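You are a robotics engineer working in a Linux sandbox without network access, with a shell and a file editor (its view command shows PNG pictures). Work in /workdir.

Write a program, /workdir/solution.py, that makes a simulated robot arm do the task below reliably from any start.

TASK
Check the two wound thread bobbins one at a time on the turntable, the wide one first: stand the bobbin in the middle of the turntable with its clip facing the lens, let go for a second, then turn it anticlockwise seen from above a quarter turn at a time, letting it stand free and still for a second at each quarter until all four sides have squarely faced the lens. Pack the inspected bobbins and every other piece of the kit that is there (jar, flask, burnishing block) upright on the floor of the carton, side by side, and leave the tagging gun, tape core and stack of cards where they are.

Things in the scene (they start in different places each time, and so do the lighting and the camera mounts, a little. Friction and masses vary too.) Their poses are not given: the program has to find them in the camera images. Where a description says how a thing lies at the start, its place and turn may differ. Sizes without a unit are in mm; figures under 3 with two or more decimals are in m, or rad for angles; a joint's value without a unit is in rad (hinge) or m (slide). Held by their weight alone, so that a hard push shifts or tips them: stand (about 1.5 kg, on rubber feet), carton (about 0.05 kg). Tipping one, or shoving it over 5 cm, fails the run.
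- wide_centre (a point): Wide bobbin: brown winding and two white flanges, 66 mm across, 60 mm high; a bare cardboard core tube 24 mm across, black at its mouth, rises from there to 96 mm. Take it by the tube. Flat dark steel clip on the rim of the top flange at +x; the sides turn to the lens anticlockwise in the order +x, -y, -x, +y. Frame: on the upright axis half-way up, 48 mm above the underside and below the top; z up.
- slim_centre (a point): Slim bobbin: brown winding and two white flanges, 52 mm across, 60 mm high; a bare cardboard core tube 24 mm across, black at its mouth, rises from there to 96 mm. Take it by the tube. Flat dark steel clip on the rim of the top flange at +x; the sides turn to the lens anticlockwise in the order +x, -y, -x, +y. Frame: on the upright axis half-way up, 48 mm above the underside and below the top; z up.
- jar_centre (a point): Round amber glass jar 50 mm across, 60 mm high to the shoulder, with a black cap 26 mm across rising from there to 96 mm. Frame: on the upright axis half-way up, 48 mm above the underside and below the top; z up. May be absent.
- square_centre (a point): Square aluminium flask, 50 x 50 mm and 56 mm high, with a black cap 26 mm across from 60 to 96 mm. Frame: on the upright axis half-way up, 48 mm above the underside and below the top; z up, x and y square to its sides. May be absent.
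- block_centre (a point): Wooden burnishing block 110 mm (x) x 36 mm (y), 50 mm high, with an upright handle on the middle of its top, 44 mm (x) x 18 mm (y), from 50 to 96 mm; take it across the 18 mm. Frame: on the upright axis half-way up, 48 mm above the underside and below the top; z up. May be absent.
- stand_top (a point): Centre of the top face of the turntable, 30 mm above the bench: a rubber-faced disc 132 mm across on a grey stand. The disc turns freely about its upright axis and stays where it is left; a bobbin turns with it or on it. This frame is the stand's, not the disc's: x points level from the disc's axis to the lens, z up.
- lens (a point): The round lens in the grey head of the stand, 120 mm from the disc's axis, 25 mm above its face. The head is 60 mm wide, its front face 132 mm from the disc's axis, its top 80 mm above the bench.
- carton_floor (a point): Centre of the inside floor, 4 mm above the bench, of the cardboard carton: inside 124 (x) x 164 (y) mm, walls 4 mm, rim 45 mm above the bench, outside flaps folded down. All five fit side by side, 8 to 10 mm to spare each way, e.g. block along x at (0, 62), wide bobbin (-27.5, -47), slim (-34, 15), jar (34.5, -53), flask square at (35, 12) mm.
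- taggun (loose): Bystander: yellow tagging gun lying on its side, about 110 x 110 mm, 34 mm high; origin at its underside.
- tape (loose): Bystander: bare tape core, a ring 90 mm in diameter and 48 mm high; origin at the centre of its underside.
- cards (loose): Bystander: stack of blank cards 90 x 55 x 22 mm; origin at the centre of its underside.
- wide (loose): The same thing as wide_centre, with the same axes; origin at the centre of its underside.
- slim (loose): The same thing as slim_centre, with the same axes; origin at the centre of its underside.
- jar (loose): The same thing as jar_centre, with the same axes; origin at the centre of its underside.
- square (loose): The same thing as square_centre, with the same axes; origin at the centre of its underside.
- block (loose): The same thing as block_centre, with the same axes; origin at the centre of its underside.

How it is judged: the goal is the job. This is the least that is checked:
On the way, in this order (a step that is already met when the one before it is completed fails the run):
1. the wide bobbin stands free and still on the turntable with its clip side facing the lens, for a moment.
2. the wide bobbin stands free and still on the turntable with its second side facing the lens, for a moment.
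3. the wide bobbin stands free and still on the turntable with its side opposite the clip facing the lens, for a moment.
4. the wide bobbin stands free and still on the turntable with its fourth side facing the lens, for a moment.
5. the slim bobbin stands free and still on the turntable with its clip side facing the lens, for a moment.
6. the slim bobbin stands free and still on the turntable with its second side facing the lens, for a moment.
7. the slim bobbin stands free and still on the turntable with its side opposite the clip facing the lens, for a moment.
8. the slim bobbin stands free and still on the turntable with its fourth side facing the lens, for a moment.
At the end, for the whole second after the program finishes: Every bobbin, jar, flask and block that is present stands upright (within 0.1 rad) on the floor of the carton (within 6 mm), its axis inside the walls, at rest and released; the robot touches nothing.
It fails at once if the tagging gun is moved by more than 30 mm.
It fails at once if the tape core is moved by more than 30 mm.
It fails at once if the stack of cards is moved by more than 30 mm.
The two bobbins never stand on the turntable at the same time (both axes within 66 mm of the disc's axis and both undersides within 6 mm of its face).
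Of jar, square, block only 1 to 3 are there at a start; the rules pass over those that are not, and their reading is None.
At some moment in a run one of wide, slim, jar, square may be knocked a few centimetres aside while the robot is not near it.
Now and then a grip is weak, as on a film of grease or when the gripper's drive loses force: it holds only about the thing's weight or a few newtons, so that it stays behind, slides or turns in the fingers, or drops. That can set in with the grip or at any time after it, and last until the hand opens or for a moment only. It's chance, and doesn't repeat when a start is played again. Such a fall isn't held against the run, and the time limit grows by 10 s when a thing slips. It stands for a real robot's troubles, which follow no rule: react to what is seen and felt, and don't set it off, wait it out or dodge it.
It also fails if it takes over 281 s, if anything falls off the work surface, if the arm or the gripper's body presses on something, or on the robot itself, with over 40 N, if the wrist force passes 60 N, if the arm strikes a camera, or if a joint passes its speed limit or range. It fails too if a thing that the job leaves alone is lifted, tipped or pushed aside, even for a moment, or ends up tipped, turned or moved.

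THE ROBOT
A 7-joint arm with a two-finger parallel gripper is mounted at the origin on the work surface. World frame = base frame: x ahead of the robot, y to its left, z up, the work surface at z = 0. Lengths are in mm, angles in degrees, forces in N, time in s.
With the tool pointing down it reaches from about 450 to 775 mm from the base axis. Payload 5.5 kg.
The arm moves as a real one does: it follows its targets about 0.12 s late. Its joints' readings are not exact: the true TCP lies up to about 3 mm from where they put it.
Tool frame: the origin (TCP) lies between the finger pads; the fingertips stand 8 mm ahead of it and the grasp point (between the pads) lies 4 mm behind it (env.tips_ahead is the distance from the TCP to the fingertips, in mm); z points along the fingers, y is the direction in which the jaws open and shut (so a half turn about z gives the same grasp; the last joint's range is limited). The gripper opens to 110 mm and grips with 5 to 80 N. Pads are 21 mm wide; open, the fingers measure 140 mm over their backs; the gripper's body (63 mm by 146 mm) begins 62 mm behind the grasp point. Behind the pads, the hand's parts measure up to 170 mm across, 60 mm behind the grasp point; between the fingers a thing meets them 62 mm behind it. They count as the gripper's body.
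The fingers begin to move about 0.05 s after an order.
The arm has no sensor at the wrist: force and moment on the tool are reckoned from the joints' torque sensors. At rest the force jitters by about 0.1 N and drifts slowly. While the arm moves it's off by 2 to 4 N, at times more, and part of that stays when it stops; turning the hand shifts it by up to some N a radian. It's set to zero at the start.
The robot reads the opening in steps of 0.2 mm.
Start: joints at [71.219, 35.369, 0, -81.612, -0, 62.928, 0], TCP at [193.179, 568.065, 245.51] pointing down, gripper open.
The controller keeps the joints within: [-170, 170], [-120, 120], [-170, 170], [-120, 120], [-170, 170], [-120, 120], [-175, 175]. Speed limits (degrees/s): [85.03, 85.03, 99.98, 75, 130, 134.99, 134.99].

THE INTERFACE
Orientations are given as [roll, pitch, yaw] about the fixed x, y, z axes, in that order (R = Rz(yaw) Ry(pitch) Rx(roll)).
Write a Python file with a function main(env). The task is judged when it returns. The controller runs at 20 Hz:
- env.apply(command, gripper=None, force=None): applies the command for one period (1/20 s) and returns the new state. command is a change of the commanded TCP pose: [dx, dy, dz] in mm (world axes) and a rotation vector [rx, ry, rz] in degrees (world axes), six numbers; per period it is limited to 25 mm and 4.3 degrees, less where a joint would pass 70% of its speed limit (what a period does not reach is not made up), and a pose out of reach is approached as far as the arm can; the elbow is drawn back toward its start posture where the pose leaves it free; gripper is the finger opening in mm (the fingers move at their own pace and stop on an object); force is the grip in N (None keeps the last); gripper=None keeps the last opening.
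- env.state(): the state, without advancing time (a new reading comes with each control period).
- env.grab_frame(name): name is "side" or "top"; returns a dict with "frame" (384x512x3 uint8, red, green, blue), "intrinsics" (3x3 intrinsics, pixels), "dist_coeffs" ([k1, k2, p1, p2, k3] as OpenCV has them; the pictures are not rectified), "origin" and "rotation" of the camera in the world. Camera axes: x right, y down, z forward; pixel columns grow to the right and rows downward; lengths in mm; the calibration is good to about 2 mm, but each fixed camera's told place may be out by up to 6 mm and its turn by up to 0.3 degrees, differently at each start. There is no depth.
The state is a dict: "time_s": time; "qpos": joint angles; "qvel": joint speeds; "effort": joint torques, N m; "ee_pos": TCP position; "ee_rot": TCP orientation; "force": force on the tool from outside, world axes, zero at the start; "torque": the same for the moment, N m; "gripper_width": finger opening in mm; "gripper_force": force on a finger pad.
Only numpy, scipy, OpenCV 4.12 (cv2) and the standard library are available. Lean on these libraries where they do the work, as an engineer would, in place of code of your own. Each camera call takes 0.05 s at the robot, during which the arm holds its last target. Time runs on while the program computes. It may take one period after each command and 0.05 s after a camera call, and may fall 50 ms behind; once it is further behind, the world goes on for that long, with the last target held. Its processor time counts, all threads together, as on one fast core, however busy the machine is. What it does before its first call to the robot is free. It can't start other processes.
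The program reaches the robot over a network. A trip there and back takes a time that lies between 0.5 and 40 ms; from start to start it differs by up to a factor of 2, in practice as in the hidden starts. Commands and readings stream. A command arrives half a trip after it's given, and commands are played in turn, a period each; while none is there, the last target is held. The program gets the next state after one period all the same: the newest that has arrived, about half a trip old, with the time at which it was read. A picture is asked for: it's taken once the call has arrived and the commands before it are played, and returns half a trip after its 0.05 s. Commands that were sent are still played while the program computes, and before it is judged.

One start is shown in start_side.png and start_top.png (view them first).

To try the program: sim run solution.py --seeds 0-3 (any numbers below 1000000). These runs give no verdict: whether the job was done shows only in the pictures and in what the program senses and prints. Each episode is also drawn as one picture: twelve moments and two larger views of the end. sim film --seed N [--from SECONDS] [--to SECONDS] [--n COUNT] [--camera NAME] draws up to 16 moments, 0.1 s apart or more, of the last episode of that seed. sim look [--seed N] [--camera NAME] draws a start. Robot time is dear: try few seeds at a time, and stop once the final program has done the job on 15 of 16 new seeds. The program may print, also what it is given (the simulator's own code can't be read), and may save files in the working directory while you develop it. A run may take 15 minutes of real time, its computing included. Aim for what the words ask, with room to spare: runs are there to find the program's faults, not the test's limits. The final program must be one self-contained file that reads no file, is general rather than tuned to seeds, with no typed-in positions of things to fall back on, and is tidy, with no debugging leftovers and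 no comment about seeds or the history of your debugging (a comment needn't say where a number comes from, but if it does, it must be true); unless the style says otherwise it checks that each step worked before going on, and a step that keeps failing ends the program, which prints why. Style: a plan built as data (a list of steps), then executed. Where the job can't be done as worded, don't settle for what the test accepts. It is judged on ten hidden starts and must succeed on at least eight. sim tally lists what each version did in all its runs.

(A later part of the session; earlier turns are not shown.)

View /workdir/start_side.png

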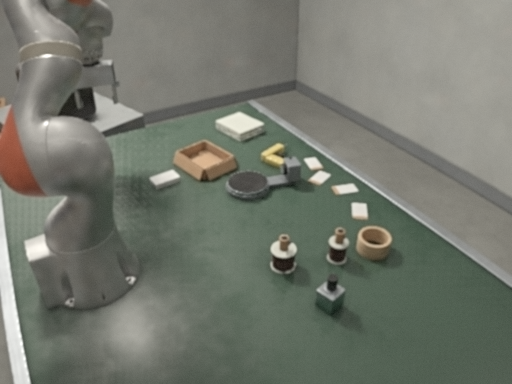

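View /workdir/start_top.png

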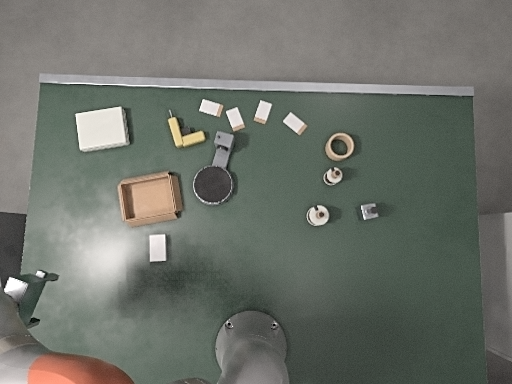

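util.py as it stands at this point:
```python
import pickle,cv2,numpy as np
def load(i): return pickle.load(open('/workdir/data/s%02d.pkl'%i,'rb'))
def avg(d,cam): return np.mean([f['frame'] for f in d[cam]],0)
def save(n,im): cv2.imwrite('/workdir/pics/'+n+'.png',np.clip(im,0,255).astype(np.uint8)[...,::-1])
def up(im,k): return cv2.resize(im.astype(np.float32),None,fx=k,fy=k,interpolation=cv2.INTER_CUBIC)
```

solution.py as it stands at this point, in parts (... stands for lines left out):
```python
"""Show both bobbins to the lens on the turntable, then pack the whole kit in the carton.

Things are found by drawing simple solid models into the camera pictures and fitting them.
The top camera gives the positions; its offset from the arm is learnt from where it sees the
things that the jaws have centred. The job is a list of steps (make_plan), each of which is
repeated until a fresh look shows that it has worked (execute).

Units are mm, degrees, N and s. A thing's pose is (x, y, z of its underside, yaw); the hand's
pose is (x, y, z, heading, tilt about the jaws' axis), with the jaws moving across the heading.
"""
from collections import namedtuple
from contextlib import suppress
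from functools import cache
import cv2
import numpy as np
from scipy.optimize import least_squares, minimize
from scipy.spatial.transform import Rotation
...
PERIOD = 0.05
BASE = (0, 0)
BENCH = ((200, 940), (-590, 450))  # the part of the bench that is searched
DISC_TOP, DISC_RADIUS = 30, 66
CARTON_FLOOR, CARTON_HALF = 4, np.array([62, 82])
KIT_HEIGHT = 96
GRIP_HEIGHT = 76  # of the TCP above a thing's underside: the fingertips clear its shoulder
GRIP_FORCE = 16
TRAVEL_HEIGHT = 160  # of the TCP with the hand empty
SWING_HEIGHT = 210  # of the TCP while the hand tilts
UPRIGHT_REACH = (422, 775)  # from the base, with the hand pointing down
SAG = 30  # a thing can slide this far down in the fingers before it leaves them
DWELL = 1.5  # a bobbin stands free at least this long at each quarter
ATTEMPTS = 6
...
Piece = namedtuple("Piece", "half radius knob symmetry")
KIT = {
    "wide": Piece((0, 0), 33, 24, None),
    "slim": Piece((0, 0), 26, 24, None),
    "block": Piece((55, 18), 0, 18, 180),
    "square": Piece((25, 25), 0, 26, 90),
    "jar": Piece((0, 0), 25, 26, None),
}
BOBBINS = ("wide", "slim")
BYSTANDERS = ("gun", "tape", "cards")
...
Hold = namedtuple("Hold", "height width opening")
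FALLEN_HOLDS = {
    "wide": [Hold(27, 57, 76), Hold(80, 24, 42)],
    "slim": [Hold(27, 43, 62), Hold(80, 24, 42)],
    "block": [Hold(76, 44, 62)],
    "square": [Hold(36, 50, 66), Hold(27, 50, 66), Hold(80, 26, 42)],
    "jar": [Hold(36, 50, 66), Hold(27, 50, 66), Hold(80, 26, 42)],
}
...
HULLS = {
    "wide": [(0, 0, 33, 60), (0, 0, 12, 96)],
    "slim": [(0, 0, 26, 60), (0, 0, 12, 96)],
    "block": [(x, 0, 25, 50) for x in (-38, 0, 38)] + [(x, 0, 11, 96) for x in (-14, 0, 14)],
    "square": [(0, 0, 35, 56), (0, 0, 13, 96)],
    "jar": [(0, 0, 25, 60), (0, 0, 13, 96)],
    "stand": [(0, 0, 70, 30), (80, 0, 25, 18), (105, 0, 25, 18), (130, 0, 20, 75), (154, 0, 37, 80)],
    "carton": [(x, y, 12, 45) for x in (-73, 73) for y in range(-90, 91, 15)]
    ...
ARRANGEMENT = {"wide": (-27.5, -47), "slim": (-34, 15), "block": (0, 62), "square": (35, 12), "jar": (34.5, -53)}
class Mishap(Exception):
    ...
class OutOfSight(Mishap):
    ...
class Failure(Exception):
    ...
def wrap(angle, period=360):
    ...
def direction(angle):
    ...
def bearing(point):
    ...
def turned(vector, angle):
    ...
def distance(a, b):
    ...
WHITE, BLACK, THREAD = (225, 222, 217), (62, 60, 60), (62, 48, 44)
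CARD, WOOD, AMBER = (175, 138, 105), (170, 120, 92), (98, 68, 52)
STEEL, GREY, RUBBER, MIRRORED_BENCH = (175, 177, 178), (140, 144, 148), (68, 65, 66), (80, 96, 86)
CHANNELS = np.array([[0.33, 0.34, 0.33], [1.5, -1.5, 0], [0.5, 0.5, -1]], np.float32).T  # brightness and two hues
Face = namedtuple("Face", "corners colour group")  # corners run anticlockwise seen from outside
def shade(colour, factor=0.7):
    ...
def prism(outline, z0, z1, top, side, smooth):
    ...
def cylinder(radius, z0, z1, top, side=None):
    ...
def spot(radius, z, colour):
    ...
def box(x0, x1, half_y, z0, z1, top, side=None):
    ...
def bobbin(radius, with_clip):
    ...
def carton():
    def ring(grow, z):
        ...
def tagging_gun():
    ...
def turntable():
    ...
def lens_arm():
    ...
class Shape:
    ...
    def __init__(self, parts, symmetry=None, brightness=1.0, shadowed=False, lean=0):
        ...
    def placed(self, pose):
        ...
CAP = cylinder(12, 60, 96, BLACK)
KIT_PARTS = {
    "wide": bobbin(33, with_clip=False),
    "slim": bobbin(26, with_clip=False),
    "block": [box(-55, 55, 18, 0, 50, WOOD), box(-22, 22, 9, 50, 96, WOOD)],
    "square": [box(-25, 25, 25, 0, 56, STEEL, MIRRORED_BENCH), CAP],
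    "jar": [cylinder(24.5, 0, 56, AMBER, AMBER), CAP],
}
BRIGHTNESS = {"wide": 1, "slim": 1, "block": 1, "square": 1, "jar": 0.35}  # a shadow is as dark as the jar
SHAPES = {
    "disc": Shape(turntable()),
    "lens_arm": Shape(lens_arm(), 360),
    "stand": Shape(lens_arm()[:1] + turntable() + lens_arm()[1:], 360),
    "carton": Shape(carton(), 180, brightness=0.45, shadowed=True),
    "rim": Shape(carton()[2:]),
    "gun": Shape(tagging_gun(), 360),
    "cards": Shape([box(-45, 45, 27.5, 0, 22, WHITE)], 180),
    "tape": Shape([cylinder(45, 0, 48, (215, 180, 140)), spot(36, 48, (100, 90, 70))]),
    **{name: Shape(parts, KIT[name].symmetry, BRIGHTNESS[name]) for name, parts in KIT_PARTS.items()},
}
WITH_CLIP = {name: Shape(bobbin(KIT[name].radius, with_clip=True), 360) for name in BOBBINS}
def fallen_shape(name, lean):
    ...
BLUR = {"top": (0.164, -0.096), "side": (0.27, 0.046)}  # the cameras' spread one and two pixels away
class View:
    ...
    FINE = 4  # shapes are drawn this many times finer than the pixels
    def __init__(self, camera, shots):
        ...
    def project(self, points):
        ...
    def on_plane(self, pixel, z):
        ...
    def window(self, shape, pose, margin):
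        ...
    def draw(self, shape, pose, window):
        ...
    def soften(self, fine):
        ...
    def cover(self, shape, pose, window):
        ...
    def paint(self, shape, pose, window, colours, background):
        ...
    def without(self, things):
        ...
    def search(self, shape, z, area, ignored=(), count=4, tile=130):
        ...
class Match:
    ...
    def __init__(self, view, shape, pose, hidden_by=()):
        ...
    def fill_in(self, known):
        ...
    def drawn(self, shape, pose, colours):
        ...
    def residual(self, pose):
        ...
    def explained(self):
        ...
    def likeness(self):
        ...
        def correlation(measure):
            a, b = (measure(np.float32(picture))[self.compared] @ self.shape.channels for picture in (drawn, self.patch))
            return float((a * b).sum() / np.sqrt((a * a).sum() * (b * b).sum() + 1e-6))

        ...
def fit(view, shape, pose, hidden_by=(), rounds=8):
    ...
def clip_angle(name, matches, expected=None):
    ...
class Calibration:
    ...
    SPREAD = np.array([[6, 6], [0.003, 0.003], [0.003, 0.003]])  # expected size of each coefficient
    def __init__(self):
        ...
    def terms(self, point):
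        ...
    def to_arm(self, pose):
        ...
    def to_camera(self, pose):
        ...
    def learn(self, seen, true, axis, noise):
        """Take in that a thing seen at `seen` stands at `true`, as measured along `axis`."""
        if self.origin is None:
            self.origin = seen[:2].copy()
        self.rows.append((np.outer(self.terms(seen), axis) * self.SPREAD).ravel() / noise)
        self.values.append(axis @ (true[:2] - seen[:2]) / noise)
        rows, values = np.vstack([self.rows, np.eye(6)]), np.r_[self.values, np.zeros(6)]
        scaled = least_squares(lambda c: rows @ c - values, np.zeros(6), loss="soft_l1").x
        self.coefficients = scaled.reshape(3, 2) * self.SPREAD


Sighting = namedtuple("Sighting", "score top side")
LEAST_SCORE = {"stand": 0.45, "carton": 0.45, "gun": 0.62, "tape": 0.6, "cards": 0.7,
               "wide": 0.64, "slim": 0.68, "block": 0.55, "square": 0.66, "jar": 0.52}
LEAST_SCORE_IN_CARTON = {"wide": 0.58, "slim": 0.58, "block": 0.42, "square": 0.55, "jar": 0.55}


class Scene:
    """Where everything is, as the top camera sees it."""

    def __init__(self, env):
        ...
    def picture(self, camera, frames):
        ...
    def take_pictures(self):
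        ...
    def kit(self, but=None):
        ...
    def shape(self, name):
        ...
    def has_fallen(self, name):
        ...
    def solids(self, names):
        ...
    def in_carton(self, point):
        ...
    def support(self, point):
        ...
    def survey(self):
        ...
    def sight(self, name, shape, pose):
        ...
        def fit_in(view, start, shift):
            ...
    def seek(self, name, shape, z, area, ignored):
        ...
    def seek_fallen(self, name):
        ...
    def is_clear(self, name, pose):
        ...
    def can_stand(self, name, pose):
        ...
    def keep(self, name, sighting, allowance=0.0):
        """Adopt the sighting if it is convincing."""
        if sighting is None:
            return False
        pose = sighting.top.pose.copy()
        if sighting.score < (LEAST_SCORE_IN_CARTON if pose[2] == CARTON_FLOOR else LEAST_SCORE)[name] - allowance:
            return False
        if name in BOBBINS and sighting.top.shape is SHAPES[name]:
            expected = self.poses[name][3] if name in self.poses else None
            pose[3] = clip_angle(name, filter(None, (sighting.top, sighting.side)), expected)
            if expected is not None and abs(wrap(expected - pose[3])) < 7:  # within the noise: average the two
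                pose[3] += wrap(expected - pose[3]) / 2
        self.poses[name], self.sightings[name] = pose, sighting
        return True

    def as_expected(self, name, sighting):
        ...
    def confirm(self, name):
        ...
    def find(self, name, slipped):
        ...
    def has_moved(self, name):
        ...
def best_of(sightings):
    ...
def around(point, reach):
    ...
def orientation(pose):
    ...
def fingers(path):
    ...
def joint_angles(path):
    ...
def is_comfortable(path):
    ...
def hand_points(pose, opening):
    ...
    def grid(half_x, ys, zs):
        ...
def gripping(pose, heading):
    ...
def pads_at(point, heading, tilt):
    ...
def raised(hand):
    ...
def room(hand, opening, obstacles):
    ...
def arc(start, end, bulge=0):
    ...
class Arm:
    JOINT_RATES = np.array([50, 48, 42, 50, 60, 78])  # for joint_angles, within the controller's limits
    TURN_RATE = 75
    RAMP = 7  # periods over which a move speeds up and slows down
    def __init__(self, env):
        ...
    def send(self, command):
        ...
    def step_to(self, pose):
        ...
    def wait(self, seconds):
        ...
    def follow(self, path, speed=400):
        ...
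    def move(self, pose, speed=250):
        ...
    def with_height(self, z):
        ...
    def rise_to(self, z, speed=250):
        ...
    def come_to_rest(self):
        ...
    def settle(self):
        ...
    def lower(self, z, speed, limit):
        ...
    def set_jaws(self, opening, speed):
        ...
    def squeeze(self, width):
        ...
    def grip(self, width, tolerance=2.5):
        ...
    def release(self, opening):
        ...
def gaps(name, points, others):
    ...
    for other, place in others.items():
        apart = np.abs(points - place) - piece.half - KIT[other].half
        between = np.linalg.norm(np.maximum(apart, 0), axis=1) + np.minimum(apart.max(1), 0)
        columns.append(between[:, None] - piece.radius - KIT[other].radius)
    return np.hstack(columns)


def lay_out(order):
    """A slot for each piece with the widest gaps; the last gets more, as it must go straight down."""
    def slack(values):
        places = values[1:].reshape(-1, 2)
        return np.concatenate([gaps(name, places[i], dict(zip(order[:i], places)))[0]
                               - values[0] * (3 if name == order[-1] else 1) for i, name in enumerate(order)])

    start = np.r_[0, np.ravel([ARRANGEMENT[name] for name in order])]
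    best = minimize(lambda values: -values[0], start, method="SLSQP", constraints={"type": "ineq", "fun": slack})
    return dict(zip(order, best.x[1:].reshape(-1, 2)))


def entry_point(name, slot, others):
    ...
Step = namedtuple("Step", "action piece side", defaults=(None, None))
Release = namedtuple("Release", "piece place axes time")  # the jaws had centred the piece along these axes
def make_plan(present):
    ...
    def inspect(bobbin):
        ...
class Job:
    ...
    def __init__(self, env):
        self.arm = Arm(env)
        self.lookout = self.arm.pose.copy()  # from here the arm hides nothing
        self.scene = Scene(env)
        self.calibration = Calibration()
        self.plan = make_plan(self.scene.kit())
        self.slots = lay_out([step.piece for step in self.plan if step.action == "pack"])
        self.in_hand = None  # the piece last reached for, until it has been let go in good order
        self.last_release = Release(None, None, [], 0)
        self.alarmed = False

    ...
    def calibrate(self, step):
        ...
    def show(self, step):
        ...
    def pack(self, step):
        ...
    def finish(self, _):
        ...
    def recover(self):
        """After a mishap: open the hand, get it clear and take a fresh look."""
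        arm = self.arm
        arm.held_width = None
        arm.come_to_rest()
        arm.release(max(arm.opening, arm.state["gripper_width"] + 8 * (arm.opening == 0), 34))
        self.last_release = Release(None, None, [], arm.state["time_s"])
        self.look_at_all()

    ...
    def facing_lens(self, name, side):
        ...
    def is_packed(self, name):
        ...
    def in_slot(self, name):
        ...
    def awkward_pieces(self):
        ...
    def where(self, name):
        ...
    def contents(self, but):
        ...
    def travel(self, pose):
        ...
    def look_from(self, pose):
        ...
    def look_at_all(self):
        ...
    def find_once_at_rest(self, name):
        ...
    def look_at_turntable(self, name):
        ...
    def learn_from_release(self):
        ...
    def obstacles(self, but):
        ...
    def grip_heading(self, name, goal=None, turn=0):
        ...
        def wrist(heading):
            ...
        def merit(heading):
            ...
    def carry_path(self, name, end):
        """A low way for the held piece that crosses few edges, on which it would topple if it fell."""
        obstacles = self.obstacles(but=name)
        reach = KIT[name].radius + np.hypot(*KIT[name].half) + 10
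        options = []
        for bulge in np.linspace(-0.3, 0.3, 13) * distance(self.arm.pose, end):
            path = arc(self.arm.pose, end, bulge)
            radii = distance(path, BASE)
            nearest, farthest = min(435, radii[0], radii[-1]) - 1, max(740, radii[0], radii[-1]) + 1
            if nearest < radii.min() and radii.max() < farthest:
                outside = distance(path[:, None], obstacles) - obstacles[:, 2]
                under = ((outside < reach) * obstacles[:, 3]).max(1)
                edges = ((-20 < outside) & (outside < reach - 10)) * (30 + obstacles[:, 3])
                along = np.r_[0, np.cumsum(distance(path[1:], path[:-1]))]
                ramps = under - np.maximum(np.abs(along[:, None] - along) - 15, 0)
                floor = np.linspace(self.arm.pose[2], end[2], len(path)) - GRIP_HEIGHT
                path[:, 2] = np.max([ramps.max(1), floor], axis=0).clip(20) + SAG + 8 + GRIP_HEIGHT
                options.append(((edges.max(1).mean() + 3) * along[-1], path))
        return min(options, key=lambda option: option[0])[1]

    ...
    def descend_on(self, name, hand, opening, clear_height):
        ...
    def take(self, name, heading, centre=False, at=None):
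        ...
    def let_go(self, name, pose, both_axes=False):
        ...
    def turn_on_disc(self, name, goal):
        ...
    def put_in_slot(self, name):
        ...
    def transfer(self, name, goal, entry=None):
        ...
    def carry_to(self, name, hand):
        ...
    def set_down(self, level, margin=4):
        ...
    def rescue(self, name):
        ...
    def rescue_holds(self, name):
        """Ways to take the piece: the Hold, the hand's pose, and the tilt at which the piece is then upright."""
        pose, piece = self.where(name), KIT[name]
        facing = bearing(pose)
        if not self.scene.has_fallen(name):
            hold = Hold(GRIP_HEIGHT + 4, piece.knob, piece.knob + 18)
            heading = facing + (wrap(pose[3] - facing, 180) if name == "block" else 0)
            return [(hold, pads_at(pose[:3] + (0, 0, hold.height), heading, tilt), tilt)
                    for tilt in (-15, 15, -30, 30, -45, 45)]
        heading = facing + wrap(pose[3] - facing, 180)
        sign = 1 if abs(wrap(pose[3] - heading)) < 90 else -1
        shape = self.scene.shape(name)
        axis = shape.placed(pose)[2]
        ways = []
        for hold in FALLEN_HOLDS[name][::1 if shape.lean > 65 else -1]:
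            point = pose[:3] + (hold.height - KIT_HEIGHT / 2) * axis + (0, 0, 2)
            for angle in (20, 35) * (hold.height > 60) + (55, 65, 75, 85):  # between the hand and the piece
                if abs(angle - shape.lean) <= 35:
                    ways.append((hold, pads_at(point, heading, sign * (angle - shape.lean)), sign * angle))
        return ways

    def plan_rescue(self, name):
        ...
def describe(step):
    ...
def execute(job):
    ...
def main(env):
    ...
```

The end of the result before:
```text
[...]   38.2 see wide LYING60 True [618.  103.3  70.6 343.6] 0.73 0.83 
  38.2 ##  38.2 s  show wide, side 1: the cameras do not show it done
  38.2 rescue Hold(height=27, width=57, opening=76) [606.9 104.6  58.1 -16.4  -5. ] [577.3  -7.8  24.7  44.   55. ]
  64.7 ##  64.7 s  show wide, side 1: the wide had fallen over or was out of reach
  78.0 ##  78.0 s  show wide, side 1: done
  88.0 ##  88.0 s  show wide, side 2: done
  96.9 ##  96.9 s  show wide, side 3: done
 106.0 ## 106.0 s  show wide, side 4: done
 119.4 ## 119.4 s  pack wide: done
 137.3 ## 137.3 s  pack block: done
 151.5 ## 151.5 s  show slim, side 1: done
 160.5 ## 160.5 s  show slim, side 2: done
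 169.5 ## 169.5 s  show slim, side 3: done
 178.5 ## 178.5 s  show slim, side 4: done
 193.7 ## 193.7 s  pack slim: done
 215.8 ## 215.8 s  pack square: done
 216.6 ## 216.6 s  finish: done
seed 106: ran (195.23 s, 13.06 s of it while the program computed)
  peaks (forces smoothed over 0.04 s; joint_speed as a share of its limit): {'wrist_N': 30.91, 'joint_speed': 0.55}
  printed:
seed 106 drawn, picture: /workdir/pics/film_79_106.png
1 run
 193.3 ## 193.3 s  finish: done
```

```bash
cd /workdir; python3 - <<'E'
s=open('solution.py').read()
def rep(a,b):
    global s
    assert s.count(a)>=1,a
    s=s.replace(a,b)
rep("(20, 35) * (hold.height > 60) + (55, 65, 75, 85):","range(20 if hold.height > 60 else 55, 86, 5):")
rep('"square": 0.55, "jar": 0.55}','"square": 0.55, "jar": 0.49}')
rep('''        arm.release(max(arm.opening, arm.state["gripper_width"] + 8 * (arm.opening == 0), 34))''','''        arm.release(arm.opening or arm.state["gripper_width"] + 10)''')
rep('''def lay_out(order):
    """A slot for each piece with the widest gaps; the last gets more, as it must go straight down."""
''','''def lay_out(order, carton):
    """A slot for each piece with the widest gaps; the last gets more, as it must go straight down.

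    Of the layout's mirror images, the one is taken that is within easy reach and, if there is a
    choice, has the first piece at the far end, so that the others need not pass over it.
    """
''')
rep('''    return dict(zip(order, best.x[1:].reshape(-1, 2)))
''','''
    def merit(slots):
        places = carton[:2] + turned(slots, carton[3])
        return min(distance(places, BASE).min(), 435) + 0.1 * bearing(places[0])

    images = [best.x[1:].reshape(-1, 2) * (x, y) for x in (1, -1) for y in (1, -1)]
    return dict(zip(order, max(images, key=merit)))
''')
rep('''if step.action == "pack"])''','''if step.action == "pack"], self.where("carton"))''')
rep('''        if name in BOBBINS and sighting.top.shape is SHAPES[name]:''','''        if name == "carton" and name in self.poses:  # its ends look alike, but the slots must not change ends
            pose[3] = self.poses[name][3] + wrap(pose[3] - self.poses[name][3], 180)
        if name in BOBBINS and sighting.top.shape is SHAPES[name]:''')
rep("repeated until a fresh look shows that it has worked (execute).","repeated until a fresh look shows that it has worked (execute). A piece that has been knocked\nor dropped is sought again, and stood up if it has fallen over.")
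open('solution.py','w').write(s)
E
awk 'length>120{print FILENAME": "FNR": "length}' solution.py; wc -l solution.py; sed -n '1,/^class View/p' solution.py; sed -n '/^class Arm/,/^class Job/p' solution.py
```

```bash
cd /workdir; export OMP_NUM_THREADS=1 OPENBLAS_NUM_THREADS=1; cat > t18.py <<'E'
from util import *; from solution import *; import sys
class E:
    def __init__(s,d): s.d=d; s.k=0
    def grab_frame(s,c): s.k+=1; return s.d[c][s.k%4]
for i in range(int(sys.argv[1]),int(sys.argv[2])):
    sc=Scene(E(load(i))); order=[s.piece for s in make_plan(sc.kit()) if s.action=='pack']; c=sc.poses['carton']; sl=lay_out(order,c)
    r=distance(c[:2]+turned(np.array(list(sl.values())),c[3]),BASE)
    ent=min(gaps(n,entry_point(n,sl[n],{m:sl[m] for m in order[:k]}),{m:sl[m] for m in order[:k]}).min() for k,n in enumerate(order))
    print(i,''.join(n[:2] for n in sc.kit()),len(sc.poses)-len(sc.kit()),'%.0f'%wrap(sc.poses['stand'][3]),'r %.0f-%.0f entry %.1f margin %.2f'%(r.min(),r.max(),ent,min(s.score-LEAST_SCORE[n] for n,s in sc.sightings.items())))
E
for k in 0 12 24 36; do python3 t18.py $k $((k+12)) > o$k.txt & done; wait; paste o0.txt o12.txt; paste o24.txt o36.txt
```

```text
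solution.py: 409: 121
1300 solution.py
"""Show both bobbins to the lens on the turntable, then pack the whole kit in the carton.

Things are found by drawing simple solid models into the camera pictures and fitting them.
The top camera gives the positions; its offset from the arm is learnt from where it sees the
things that the jaws have centred. The job is a list of steps (make_plan), each of which is
repeated until a fresh look shows that it has worked (execute). A piece that has been knocked
or dropped is sought again, and stood up if it has fallen over.

Units are mm, degrees, N and s. A thing's pose is (x, y, z of its underside, yaw); the hand's
pose is (x, y, z, heading, tilt about the jaws' axis), with the jaws moving across the heading.
"""
from collections import namedtuple
from contextlib import suppress
from functools import cache

import cv2
import numpy as np
from scipy.optimize import least_squares, minimize
from scipy.spatial.transform import Rotation

cv2.setNumThreads(1)

PERIOD = 0.05
BASE = (0, 0)
BENCH = ((200, 940), (-590, 450))  # the part of the bench that is searched
DISC_TOP, DISC_RADIUS = 30, 66
CARTON_FLOOR, CARTON_HALF = 4, np.array([62, 82])
KIT_HEIGHT = 96
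GRIP_HEIGHT = 76  # of the TCP above a thing's underside: the fingertips clear its shoulder
GRIP_FORCE = 16
TRAVEL_HEIGHT = 160  # of the TCP with the hand empty
SWING_HEIGHT = 210  # of the TCP while the hand tilts
UPRIGHT_REACH = (422, 775)  # from the base, with the hand pointing down
SAG = 30  # a thing can slide this far down in the fingers before it leaves them
DWELL = 1.5  # a bobbin stands free at least this long at each quarter
ATTEMPTS = 6

# Footprint (a rectangle of these half sizes, grown by the radius), width of the part that is
# gripped, and the turn after which the piece looks the same (None if it is round).
Piece = namedtuple("Piece", "half radius knob symmetry")
KIT = {
    "wide": Piece((0, 0), 33, 24, None),
    "slim": Piece((0, 0), 26, 24, None),
    "block": Piece((55, 18), 0, 18, 180),
    "square": Piece((25, 25), 0, 26, 90),
    "jar": Piece((0, 0), 25, 26, None),
}
BOBBINS = ("wide", "slim")
BYSTANDERS = ("gun", "tape", "cards")
# Where a fallen piece can be gripped: height along it, width there, opening to get over it.
Hold = namedtuple("Hold", "height width opening")
FALLEN_HOLDS = {
    "wide": [Hold(27, 57, 76), Hold(80, 24, 42)],
    "slim": [Hold(27, 43, 62), Hold(80, 24, 42)],
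    "block": [Hold(76, 44, 62)],
    "square": [Hold(36, 50, 66), Hold(27, 50, 66), Hold(80, 26, 42)],
    "jar": [Hold(36, 50, 66), Hold(27, 50, 66), Hold(80, 26, 42)],
}
# Upright cylinders (x, y, radius, top) that enclose each thing, in its own frame.
HULLS = {
    "wide": [(0, 0, 33, 60), (0, 0, 12, 96)],
    "slim": [(0, 0, 26, 60), (0, 0, 12, 96)],
    "block": [(x, 0, 25, 50) for x in (-38, 0, 38)] + [(x, 0, 11, 96) for x in (-14, 0, 14)],
    "square": [(0, 0, 35, 56), (0, 0, 13, 96)],
    "jar": [(0, 0, 25, 60), (0, 0, 13, 96)],
    "stand": [(0, 0, 70, 30), (80, 0, 25, 18), (105, 0, 25, 18), (130, 0, 20, 75), (154, 0, 37, 80)],
    "carton": [(x, y, 12, 45) for x in (-73, 73) for y in range(-90, 91, 15)]
    + [(x, y, 12, 45) for y in (-93, 93) for x in range(-60, 61, 15)],
    "gun": [(0, 0, 85, 34)],
    "tape": [(0, 0, 45, 48)],
    "cards": [(0, 0, 53, 22)],
}
# The arrangement in the carton that the task suggests, from which the layout is optimised.
ARRANGEMENT = {"wide": (-27.5, -47), "slim": (-34, 15), "block": (0, 62), "square": (35, 12), "jar": (34.5, -53)}


class Mishap(Exception):
    """An attempt went wrong; the step may be tried again."""


class OutOfSight(Mishap):
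    """At the pose that is tried, nothing of a shape would be in the picture."""


class Failure(Exception):
    """The job cannot go on."""


def wrap(angle, period=360):
    return (angle + period / 2) % period - period / 2


def direction(angle):
    return np.stack([np.cos(np.radians(angle)), np.sin(np.radians(angle))], axis=-1)


def bearing(point):
    point = np.asarray(point)
    return np.degrees(np.arctan2(point[..., 1], point[..., 0]))


def turned(vector, angle):
    c, s = direction(angle)
    return np.asarray(vector) @ np.array([[c, s], [-s, c]])


def distance(a, b):
    return np.linalg.norm(np.asarray(a)[..., :2] - np.asarray(b)[..., :2], axis=-1)


# ---------------------------------------------------------------------------- solid models

WHITE, BLACK, THREAD = (225, 222, 217), (62, 60, 60), (62, 48, 44)
CARD, WOOD, AMBER = (175, 138, 105), (170, 120, 92), (98, 68, 52)
STEEL, GREY, RUBBER, MIRRORED_BENCH = (175, 177, 178), (140, 144, 148), (68, 65, 66), (80, 96, 86)
CHANNELS = np.array([[0.33, 0.34, 0.33], [1.5, -1.5, 0], [0.5, 0.5, -1]], np.float32).T  # brightness and two hues

Face = namedtuple("Face", "corners colour group")  # corners run anticlockwise seen from outside


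def shade(colour, factor=0.7):
    return tuple(factor * c for c in colour)


def prism(outline, z0, z1, top, side, smooth):
    n = len(outline)
    low, high = (np.c_[outline, np.full(n, z)] for z in (z0, z1))
    side = side or shade(top)
    walls = [Face(np.array([low[i - 1], low[i], high[i], high[i - 1]]), side, 0 if smooth else i) for i in range(n)]
    return walls + [Face(low[::-1], side, n), Face(high, top, n + 1)]


def cylinder(radius, z0, z1, top, side=None):
    sides = 32 if radius > 40 else 20 if radius > 15 else 12
    return prism(radius * direction(np.arange(sides) * 360 / sides), z0, z1, top, side, smooth=True)


def spot(radius, z, colour):
    return cylinder(radius, z, z, colour)[-1:]


def box(x0, x1, half_y, z0, z1, top, side=None):
    outline = np.array([[x0, -half_y], [x1, -half_y], [x1, half_y], [x0, half_y]])
    return prism(outline, z0, z1, top, side, smooth=False)


def bobbin(radius, with_clip):
    clip = [box(radius - 15, radius + 1, 4.5, 61, 61, BLACK)[-1:]] if with_clip else []
    return [cylinder(radius, 0, 4, WHITE), cylinder(radius - 4.5, 4, 56, THREAD, THREAD),
            cylinder(radius, 56, 60, WHITE), *clip,
            cylinder(12, 60, 96, CARD, shade(CARD, 0.85)), spot(8, 96, THREAD)]


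def carton():
    def ring(grow, z):
        return np.c_[(CARTON_HALF + grow) * [[-1, -1], [1, -1], [1, 1], [-1, 1]], np.full(4, z)]

    floor, inner, outer, foot = ring(0, CARTON_FLOOR), ring(0, 45), ring(4, 45), ring(4, 0)
    walls, outside, flaps, rim = [], [], [], []
    for i in range(4):
        along = np.sign(outer[i] - outer[i - 1])
        a, b = outer[i - 1] + 4 * along, outer[i] - 4 * along
        hang = np.array([19.5 * along[1], -19.5 * along[0], -32])
        walls.append(Face(np.array([floor[i], floor[i - 1], inner[i - 1], inner[i]]), shade(CARD), i))
        outside.append(Face(np.array([foot[i - 1], foot[i], outer[i], outer[i - 1]]), shade(CARD, 0.4), 0))
        flaps.append(Face(np.array([a + hang, b + hang, b, a]), shade(CARD, 0.85), i))
        rim.append(Face(np.array([outer[i - 1], outer[i], inner[i], inner[i - 1]]), CARD, i))
    return [[Face(floor, CARD, 0)], walls, outside, flaps, rim]


def tagging_gun():
    yellow = (228, 205, 125)
    handle = [f._replace(corners=f.corners + (-32, -22, 0)) for f in box(-16, 16, 36, 0, 30, yellow)]
    barrel = [f._replace(corners=f.corners + (0, 30, 0)) for f in box(-50, 50, 15, 0, 34, yellow)]
    return [barrel, handle]


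def turntable():
    return [cylinder(70, 3, 15, GREY), cylinder(67, 22, DISC_TOP, STEEL, GREY), spot(64.5, DISC_TOP, RUBBER)]


def lens_arm():
    lens = [f._replace(corners=f.corners[:, [2, 0, 1]] + (0, 0, 55)) for f in cylinder(19, 120, 132, BLACK, BLACK)]
    return [box(60, 150, 24, 3, 18, GREY), box(132, 176, 30, 12, 80, GREY), lens]


class Shape:
    """A list of parts, from bottom to top, packed for quick drawing; label 0 is the background.

    `symmetry` is the turn after which it looks the same, None if it is round. `brightness` weighs
    brightness against hue in comparisons. If `shadowed`, the first part is not compared at all.
    """

    def __init__(self, parts, symmetry=None, brightness=1.0, shadowed=False, lean=0):
        faces = [face._replace(group=(k, face.group)) for k, part in enumerate(parts) for face in part]
        colours = {face.group: face.colour for face in faces}
        self.colours = np.array([(0, 0, 0), *colours.values()], np.float32)
        self.labels = [list(colours).index(face.group) + 1 for face in faces]
        self.points = np.vstack([face.corners for face in faces]).astype(float)
        self.starts = np.cumsum([0] + [len(face.corners) for face in faces])
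        self.normals = np.array([np.cross(c[1] - c[0], c[2] - c[1]) for c, _, _ in faces])
        self.yaws = np.arange(0, symmetry, 15) if symmetry else [0]
        self.free = [0, 1, 3] if symmetry else [0, 1]
        self.channels = CHANNELS * np.float32([brightness, 1, 1])
        self.shadowed, self.lean = shadowed, lean

    def placed(self, pose):
        """Corner points, face normals and axis in the world."""
        turn = Rotation.from_euler("z", pose[3], degrees=True).as_matrix()
        upward, forward = direction(self.lean)
        return self.points @ turn.T + pose[:3], self.normals @ turn.T, turn @ (forward, 0, upward)


CAP = cylinder(12, 60, 96, BLACK)
KIT_PARTS = {
    "wide": bobbin(33, with_clip=False),
    "slim": bobbin(26, with_clip=False),
    "block": [box(-55, 55, 18, 0, 50, WOOD), box(-22, 22, 9, 50, 96, WOOD)],
    "square": [box(-25, 25, 25, 0, 56, STEEL, MIRRORED_BENCH), CAP],
    "jar": [cylinder(24.5, 0, 56, AMBER, AMBER), CAP],
}
BRIGHTNESS = {"wide": 1, "slim": 1, "block": 1, "square": 1, "jar": 0.35}  # a shadow is as dark as the jar
SHAPES = {
    "disc": Shape(turntable()),
    "lens_arm": Shape(lens_arm(), 360),
    "stand": Shape(lens_arm()[:1] + turntable() + lens_arm()[1:], 360),
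    "carton": Shape(carton(), 180, brightness=0.45, shadowed=True),
    "rim": Shape(carton()[2:]),
    "gun": Shape(tagging_gun(), 360),
    "cards": Shape([box(-45, 45, 27.5, 0, 22, WHITE)], 180),
    "tape": Shape([cylinder(45, 0, 48, (215, 180, 140)), spot(36, 48, (100, 90, 70))]),
    **{name: Shape(parts, KIT[name].symmetry, BRIGHTNESS[name]) for name, parts in KIT_PARTS.items()},
}
WITH_CLIP = {name: Shape(bobbin(KIT[name].radius, with_clip=True), 360) for name in BOBBINS}


@cache
def fallen_shape(name, lean):
    """A piece whose top leans toward +x by this angle. The z of its pose is that of its middle."""
    parts = [box(-25, 25, 25, 0, 56, STEEL, STEEL), CAP] if name == "square" else KIT_PARTS[name]
    turn = Rotation.from_euler("zy", [90, lean], degrees=True)
    parts = [[f._replace(corners=turn.apply(f.corners - (0, 0, KIT_HEIGHT / 2))) for f in part] for part in parts]
    return Shape(parts, 360, BRIGHTNESS[name], lean=lean)


# ---------------------------------------------------------------------------- fitting models to pictures

BLUR = {"top": (0.164, -0.096), "side": (0.27, 0.046)}  # the cameras' spread one and two pixels away


class View:
class Arm:
    JOINT_RATES = np.array([50, 48, 42, 50, 60, 78])  # for joint_angles, within the controller's limits
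    TURN_RATE = 75
    RAMP = 7  # periods over which a move speeds up and slows down

    def __init__(self, env):
        self.env = env
        self.state = env.state()
        facing = bearing(self.state["ee_pos"])
        self.pose = np.r_[self.state["ee_pos"], facing + wrap(self.state["ee_rot"][2] - 180 - facing), 0]
        self.opening = self.state["gripper_width"]
        self.held_width = None

    def send(self, command):
        self.state = self.env.apply(command, self.opening, GRIP_FORCE)
        if self.held_width is not None and self.state["gripper_width"] < self.held_width - 3:
            self.opening, self.held_width = self.held_width + 12, None
            self.step_to(self.with_height(max(self.pose[2], self.state["ee_pos"][2] + 3)))
            raise Mishap("it slipped out of the fingers")

    def step_to(self, pose):
        turn = (orientation(pose) * orientation(self.pose).inv()).as_rotvec(degrees=True)
        shift, self.pose = pose[:3] - self.pose[:3], np.array(pose, float)
        self.send(np.r_[shift, turn])

    def wait(self, seconds):
        for _ in range(int(np.ceil(seconds / PERIOD))):
            self.send(np.zeros(6))

    def follow(self, path, speed=400):
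        """Run along a path of hand poses that starts at the present one."""
        steps = np.diff(path, axis=0)
        durations = np.c_[np.linalg.norm(steps[:, :3], axis=1) / speed,
                          np.linalg.norm(steps[:, 3:], axis=1) / self.TURN_RATE,
                          np.abs(np.diff(joint_angles(path), axis=0)) / self.JOINT_RATES].max(1)
        clock = np.r_[0, np.cumsum(durations)]
        if clock[-1] < 1e-4:
            return
        pace = np.convolve(np.ones(int(np.ceil(clock[-1] / PERIOD))), np.hanning(self.RAMP + 2)[1:-1])
        for time in np.cumsum(pace) / pace.sum() * clock[-1]:
            self.step_to(np.array([np.interp(time, clock, column) for column in path.T]))

    def move(self, pose, speed=250):
        self.follow(np.linspace(self.pose, pose, 20), speed)

    def with_height(self, z):
        return np.r_[self.pose[:2], z, self.pose[3:]]

    def rise_to(self, z, speed=250):
        self.move(self.with_height(max(z, self.pose[2])), speed)

    def come_to_rest(self):
        """Wait until the hand is still; the elbow may go on drifting."""
        self.wait(3 * PERIOD)
        for _ in range(20):
            before = self.state
            self.wait(PERIOD)
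            turn = wrap(self.state["ee_rot"] - before["ee_rot"])
            if self.state["time_s"] > before["time_s"] and np.abs(turn).max() < 0.05 \
                    and np.linalg.norm(self.state["ee_pos"] - before["ee_pos"]) < 0.1:
                break

    def settle(self):
        """Come to rest and make up for whatever the controller left undone."""
        for _ in range(4):
            self.come_to_rest()
            shift = self.pose[:3] - self.state["ee_pos"]
            actual = Rotation.from_euler("xyz", self.state["ee_rot"], degrees=True)
            turn = (orientation(self.pose) * actual.inv()).as_rotvec(degrees=True)
            if np.linalg.norm(shift) < 0.5 and np.linalg.norm(turn) < 0.2:
                return
            periods = 1 + int(max(np.linalg.norm(shift) / 4, np.linalg.norm(turn)))
            for _ in range(periods):
                self.send(np.r_[shift, turn] / periods)
            self.wait(0.2)
        raise Mishap("the arm cannot reach the place")

    def lower(self, z, speed, limit):
        """Go down toward z, but stop at a rise in force of `limit`; return whether that happened."""
        forces = [self.state["force"][2]]
        goal = self.with_height(z)
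        rate, lag = 0, 4
        while lag:
            rate = min(speed, rate + 20)
            lag -= self.pose[2] <= z
            self.step_to(np.r_[goal[:2], max(z, self.pose[2] - rate * PERIOD), goal[3:]])
            if self.state["force"][2] - np.median(forces[-12:]) > limit:
                self.step_to(self.with_height(self.state["ee_pos"][2] + 0.3))
                return True
            forces.append(self.state["force"][2])
        return False

    def set_jaws(self, opening, speed):
        periods = int(np.ceil(abs(opening - self.opening) / speed / PERIOD))
        for self.opening in np.linspace(self.opening, opening, periods + 1)[1:]:
            self.wait(PERIOD)

    def squeeze(self, width):
        """Close gently on something of this width."""
        self.set_jaws(min(self.opening, width + 10), 90)
        self.set_jaws(width - 4, 45)
        self.opening = 0
        self.wait(0.3)

    def grip(self, width, tolerance=2.5):
        """Take hold of something of this width, afresh if the grip feels weak."""
        for _ in range(3):
            self.squeeze(width)
            if abs(self.state["gripper_width"] - width) > tolerance:
                raise Mishap("the jaws closed to %.1f mm" % self.state["gripper_width"])
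            if self.state["gripper_force"] > 0.92 * GRIP_FORCE:
                self.held_width = self.state["gripper_width"]
                return
            self.release(self.state["gripper_width"] + 10)
        raise Mishap("the grip stays weak")

    def release(self, opening):
        self.held_width = None
        self.opening = self.state["gripper_width"]
        self.set_jaws(opening, 70)
        self.wait(0.15)


# ---------------------------------------------------------------------------- packing geometry

def gaps(name, points, others):
    """For a piece at each of the points, its gaps to the walls and the other pieces, in the carton's frame."""
    piece, points = KIT[name], np.atleast_2d(points)
    play = CARTON_HALF - piece.half - piece.radius
    columns = [play - points, play + points]
    for other, place in others.items():
        apart = np.abs(points - place) - piece.half - KIT[other].half
        between = np.linalg.norm(np.maximum(apart, 0), axis=1) + np.minimum(apart.max(1), 0)
        columns.append(between[:, None] - piece.radius - KIT[other].radius)
    return np.hstack(columns)


def lay_out(order, carton):
    """A slot for each piece with the widest gaps; the last gets more, as it must go straight down.

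    Of the layout's mirror images, the one is taken that is within easy reach and, if there is a
    choice, has the first piece at the far end, so that the others need not pass over it.
    """
    def slack(values):
        places = values[1:].reshape(-1, 2)
        return np.concatenate([gaps(name, places[i], dict(zip(order[:i], places)))[0]
                               - values[0] * (3 if name == order[-1] else 1) for i, name in enumerate(order)])

    start = np.r_[0, np.ravel([ARRANGEMENT[name] for name in order])]
    best = minimize(lambda values: -values[0], start, method="SLSQP", constraints={"type": "ineq", "fun": slack})

    def merit(slots):
        places = carton[:2] + turned(slots, carton[3])
        return min(distance(places, BASE).min(), 435) + 0.1 * bearing(places[0])

    images = [best.x[1:].reshape(-1, 2) * (x, y) for x in (1, -1) for y in (1, -1)]
    return dict(zip(order, max(images, key=merit)))


def entry_point(name, slot, others):
    """A roomy place near the slot at which to come down, and from which to slide into it."""
    offsets = np.mgrid[-30:31, -30:31].reshape(2, -1).T
    clearance = np.minimum(gaps(name, slot + offsets, others).min(1), 8)
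    return slot + offsets[np.argmax(clearance - 0.05 * np.linalg.norm(offsets, axis=1))]


# ---------------------------------------------------------------------------- the job

Step = namedtuple("Step", "action piece side", defaults=(None, None))
Release = namedtuple("Release", "piece place axes time")  # the jaws had centred the piece along these axes


def make_plan(present):
    """The steps. The pieces are packed in an order that leaves each of them a roomy way in."""
    def inspect(bobbin):
        return [Step("show", bobbin, side) for side in range(4)]

    steps = [Step("calibrate", "wide"), Step("pack", "jar"), *inspect("wide"), Step("pack", "wide"),
             Step("pack", "block"), *inspect("slim"), Step("pack", "slim"), Step("pack", "square")]
    return [step for step in steps if step.piece in present] + [Step("finish")]


class Job:
```

```text
0 wislblsqja 5 -34 r 570-641 entry 4.2 margin 0.17	12 wislsqja 5 -23 r 662-740 entry 8.1 margin 0.15
1 wislblja 5 31 r 602-663 entry 4.0 margin 0.16	13 wislblja 5 -16 r 534-637 entry 4.0 margin 0.17
2 wislblsqja 5 -28 r 549-651 entry 4.2 margin 0.16	14 wislja 5 24 r 493-562 entry 8.3 margin 0.17
3 wislsq 5 6 r 505-560 entry 8.1 margin 0.11	15 wislsqja 5 -32 r 490-566 entry 8.1 margin 0.14
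4 wislsqja 5 -30 r 564-640 entry 8.1 margin 0.15	16 wislblja 5 -11 r 573-634 entry 4.0 margin 0.17
5 wislsq 5 -15 r 438-517 entry 8.1 margin 0.16	17 wislbl 5 -9 r 519-567 entry 7.0 margin 0.17
6 wislblsqja 5 -9 r 499-582 entry 4.2 margin 0.14	18 wislbl 5 -29 r 489-540 entry 7.0 margin 0.16
7 wislblsqja 5 -19 r 587-660 entry 4.2 margin 0.14	19 wislblja 5 -31 r 621-692 entry 4.0 margin 0.15
8 wislja 5 20 r 460-524 entry 8.3 margin 0.14	20 wislblsqja 5 1 r 432-505 entry 4.2 margin 0.18
9 wislsq 5 19 r 518-572 entry 8.1 margin 0.15	21 wislsqja 5 -28 r 629-707 entry 8.1 margin 0.06
10 wislblsq 5 -24 r 485-541 entry 2.7 margin 0.18	22 wislblsqja 5 10 r 614-687 entry 4.2 margin 0.11
11 wislblsqja 5 -33 r 479-567 entry 4.2 margin 0.15	23 wislblsqja 5 -27 r 645-734 entry 4.2 margin 0.17
24 wislblsqja 5 1 r 552-637 entry 4.2 margin 0.16	36 wislblsqja 5 -7 r 638-705 entry 4.2 margin 0.16
25 wislsqja 5 -9 r 551-615 entry 8.1 margin 0.14	37 wislja 5 14 r 484-556 entry 8.3 margin 0.17
26 wislsq 5 14 r 597-648 entry 8.1 margin 0.18	38 wislblsq 5 9 r 534-591 entry 2.7 margin 0.12
27 wislblsqja 5 -12 r 580-669 entry 4.2 margin 0.14	39 wislblsqja 5 -14 r 554-648 entry 4.2 margin 0.08
28 wislblsqja 5 -32 r 585-657 entry 4.2 margin 0.16	40 wislblsqja 5 -31 r 532-630 entry 4.2 margin 0.18
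29 wislblsqja 5 -16 r 472-569 entry 4.2 margin 0.13	41 wislblsqja 5 22 r 587-662 entry 4.2 margin 0.16
30 wislblsqja 5 6 r 592-690 entry 4.2 margin 0.12	42 wislblsqja 5 13 r 557-635 entry 4.2 margin 0.13
31 wislblsqja 5 -2 r 518-594 entry 4.2 margin 0.12	43 wislsqja 5 24 r 459-536 entry 8.1 margin 0.18
32 wislja 5 -12 r 665-732 entry 8.3 margin 0.16	44 wislblsqja 5 32 r 608-696 entry 4.2 margin 0.13
33 wislblja 5 -17 r 590-653 entry 4.0 margin 0.20	45 wislbl 5 22 r 473-512 entry 7.0 margin 0.19
34 wislblsq 5 10 r 667-727 entry 2.7 margin 0.14	46 wislsqja 5 8 r 590-664 entry 8.1 margin 0.16
35 wislsq 5 31 r 432-492 entry 8.1 margin 0.15	47 wislsq 5 -27 r 535-590 entry 8.1 margin 0.07
```

```bash
cd /workdir; python3 - <<'E'
s=open('solution.py').read()
def rep(a,b):
    global s
    assert s.count(a)>=1,a
    s=s.replace(a,b)
i=s.index("    offsets = np.mgrid[-30"); j=s.index("# ---------------------------------------------------------------------------- the job")
s=s[:i]+'''    offsets = np.mgrid[-60:61:2, -30:31].reshape(2, -1).T
    on_the_way = np.array([gaps(name, slot + share * offsets, others).min(1) for share in np.linspace(0, 1, 9)])
    can_slide = on_the_way.min(0) > on_the_way[0] - 0.5
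    merit = np.minimum(on_the_way[-1], 8) - 0.04 * np.linalg.norm(offsets, axis=1)
    return slot + offsets[can_slide][merit[can_slide].argmax()]


'''+s[j:]
rep("def carton():","def open_box():"); rep("Shape(carton(), 180","Shape(open_box(), 180"); rep("Shape(carton()[2:])","Shape(open_box()[2:])")
rep('''            a, b = (measure(np.float32(picture))[self.compared] @ self.shape.channels for picture in (drawn, self.patch))''','''            a, b = (measure(np.float32(p))[self.compared] @ self.shape.channels for p in (drawn, self.patch))''')
rep('''        rate, lag = 0, 4
''','''        rate, lag = 0, 4  # lag: periods for which the force is still watched once the target is at z
''')
rep("SAG + 8 + GRIP_HEIGHT","CARRY_CLEARANCE + GRIP_HEIGHT")
rep("DWELL = 1.5","CARRY_CLEARANCE = SAG + 8\nDWELL = 1.5")
open('solution.py','w').write(s)
from solution import *
for ext in (['jar','block','square'],['jar','block'],['block','square'],['jar','square'],['block']):
    order=[s.piece for s in make_plan(['wide','slim']+ext) if s.action=='pack']; sl=lay_out(order,np.array([500,300,0,0.]))
    print([(n,(e:=entry_point(n,sl[n],o:={m:sl[m] for m in order[:k]})-sl[n]).round().tolist(),round(float(gaps(n,e+sl[n],o).min()),1)) for k,n in enumerate(order)])
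E
awk 'length>120{print FNR": "length}' solution.py; md5sum solution.py; sim run solution.py --seeds 200-207 > f1.txt; grep -vE ": done" f1.txt; grep -c "finish: done" f1.txt
```

```text
[('jar', [6.0, -6.0], 8.6), ('wide', [-6.0, -30.0], 8.1), ('block', [0.0, 5.0], 7.0), ('slim', [0.0, 0.0], 2.6), ('square', [0.0, 0.0], 8.0)]
[('jar', [8.0, -7.0], 8.3), ('wide', [-2.0, -26.0], 7.9), ('block', [0.0, 6.0], 7.0), ('slim', [0.0, 0.0], 4.0)]
[('wide', [2.0, -6.0], 8.2), ('block', [0.0, 5.0], 7.0), ('slim', [0.0, 0.0], 2.7), ('square', [0.0, 0.0], 8.2)]
[('jar', [6.0, -5.0], 8.1), ('wide', [-6.0, -26.0], 8.5), ('slim', [-6.0, -6.0], 8.9), ('square', [0.0, 0.0], 9.4)]
[('wide', [6.0, -5.0], 8.8), ('block', [0.0, 4.0], 7.0), ('slim', [0.0, 0.0], 11.5)]
ca5ea4a017542bb9c0c7b400615b588c  solution.py
seed 200: ran (165.68 s, 12.22 s of it while the program computed)
  peaks (forces smoothed over 0.04 s; joint_speed as a share of its limit): {'wrist_N': 22.31, 'joint_speed': 0.57}
  printed:
    109.8 s  show slim, side 1: it slipped out of the fingers
seed 201: ran (196.77 s, 13.53 s of it while the program computed)
  peaks (forces smoothed over 0.04 s; joint_speed as a share of its limit): {'wrist_N': 29.49, 'joint_speed': 0.55}
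  printed:
seed 202: ran (188.24 s, 13.58 s of it while the program computed)
  peaks (forces smoothed over 0.04 s; joint_speed as a share of its limit): {'wrist_N': 30.0, 'joint_speed': 0.54}
  printed:
     54.5 s  show wide, side 1: it slipped out of the fingers
seed 203: ran (198.5 s, 13.58 s of it while the program computed)
  peaks (forces smoothed over 0.04 s; joint_speed as a share of its limit): {'wrist_N': 26.48, 'joint_speed': 0.55}
  printed:
     38.7 s  pack jar: it slipped out of the fingers
    144.4 s  show slim, side 1: the cameras do not show it done
seed 204: ran (186.42 s, 13.34 s of it while the program computed)
  peaks (forces smoothed over 0.04 s; joint_speed as a share of its limit): {'wrist_N': 27.0, 'joint_speed': 0.56}
  printed:
     55.8 s  show wide, side 1: it slipped out of the fingers
seed 205: ran (191.81 s, 12.18 s of it while the program computed)
  peaks (forces smoothed over 0.04 s; joint_speed as a share of its limit): {'wrist_N': 31.13, 'joint_speed': 0.54}
  printed:
     22.1 s  calibrate wide: the cameras do not show it done
seed 206: ran (211.33 s, 14.38 s of it while the program computed)
  peaks (forces smoothed over 0.04 s; joint_speed as a share of its limit): {'wrist_N': 27.3, 'joint_speed': 0.56}
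  printed:
    100.0 s  pack wide: something was in the way of setting it down
seed 207: ran (170.67 s, 13.02 s of it while the program computed)
  peaks (forces smoothed over 0.04 s; joint_speed as a share of its limit): {'wrist_N': 25.41, 'joint_speed': 0.55}
  printed:
seed 200 drawn, picture: /workdir/pics/film_87_200.png
seed 201 drawn, picture: /workdir/pics/film_87_201.png
seed 202 drawn, picture: /workdir/pics/film_87_202.png
seed 203 drawn, picture: /workdir/pics/film_87_203.png
seed 204 drawn, picture: /workdir/pics/film_87_204.png
seed 205 drawn, picture: /workdir/pics/film_87_205.png
seed 206 drawn, picture: /workdir/pics/film_87_206.png
seed 207 drawn, picture: /workdir/pics/film_87_207.png
8 run
8
```

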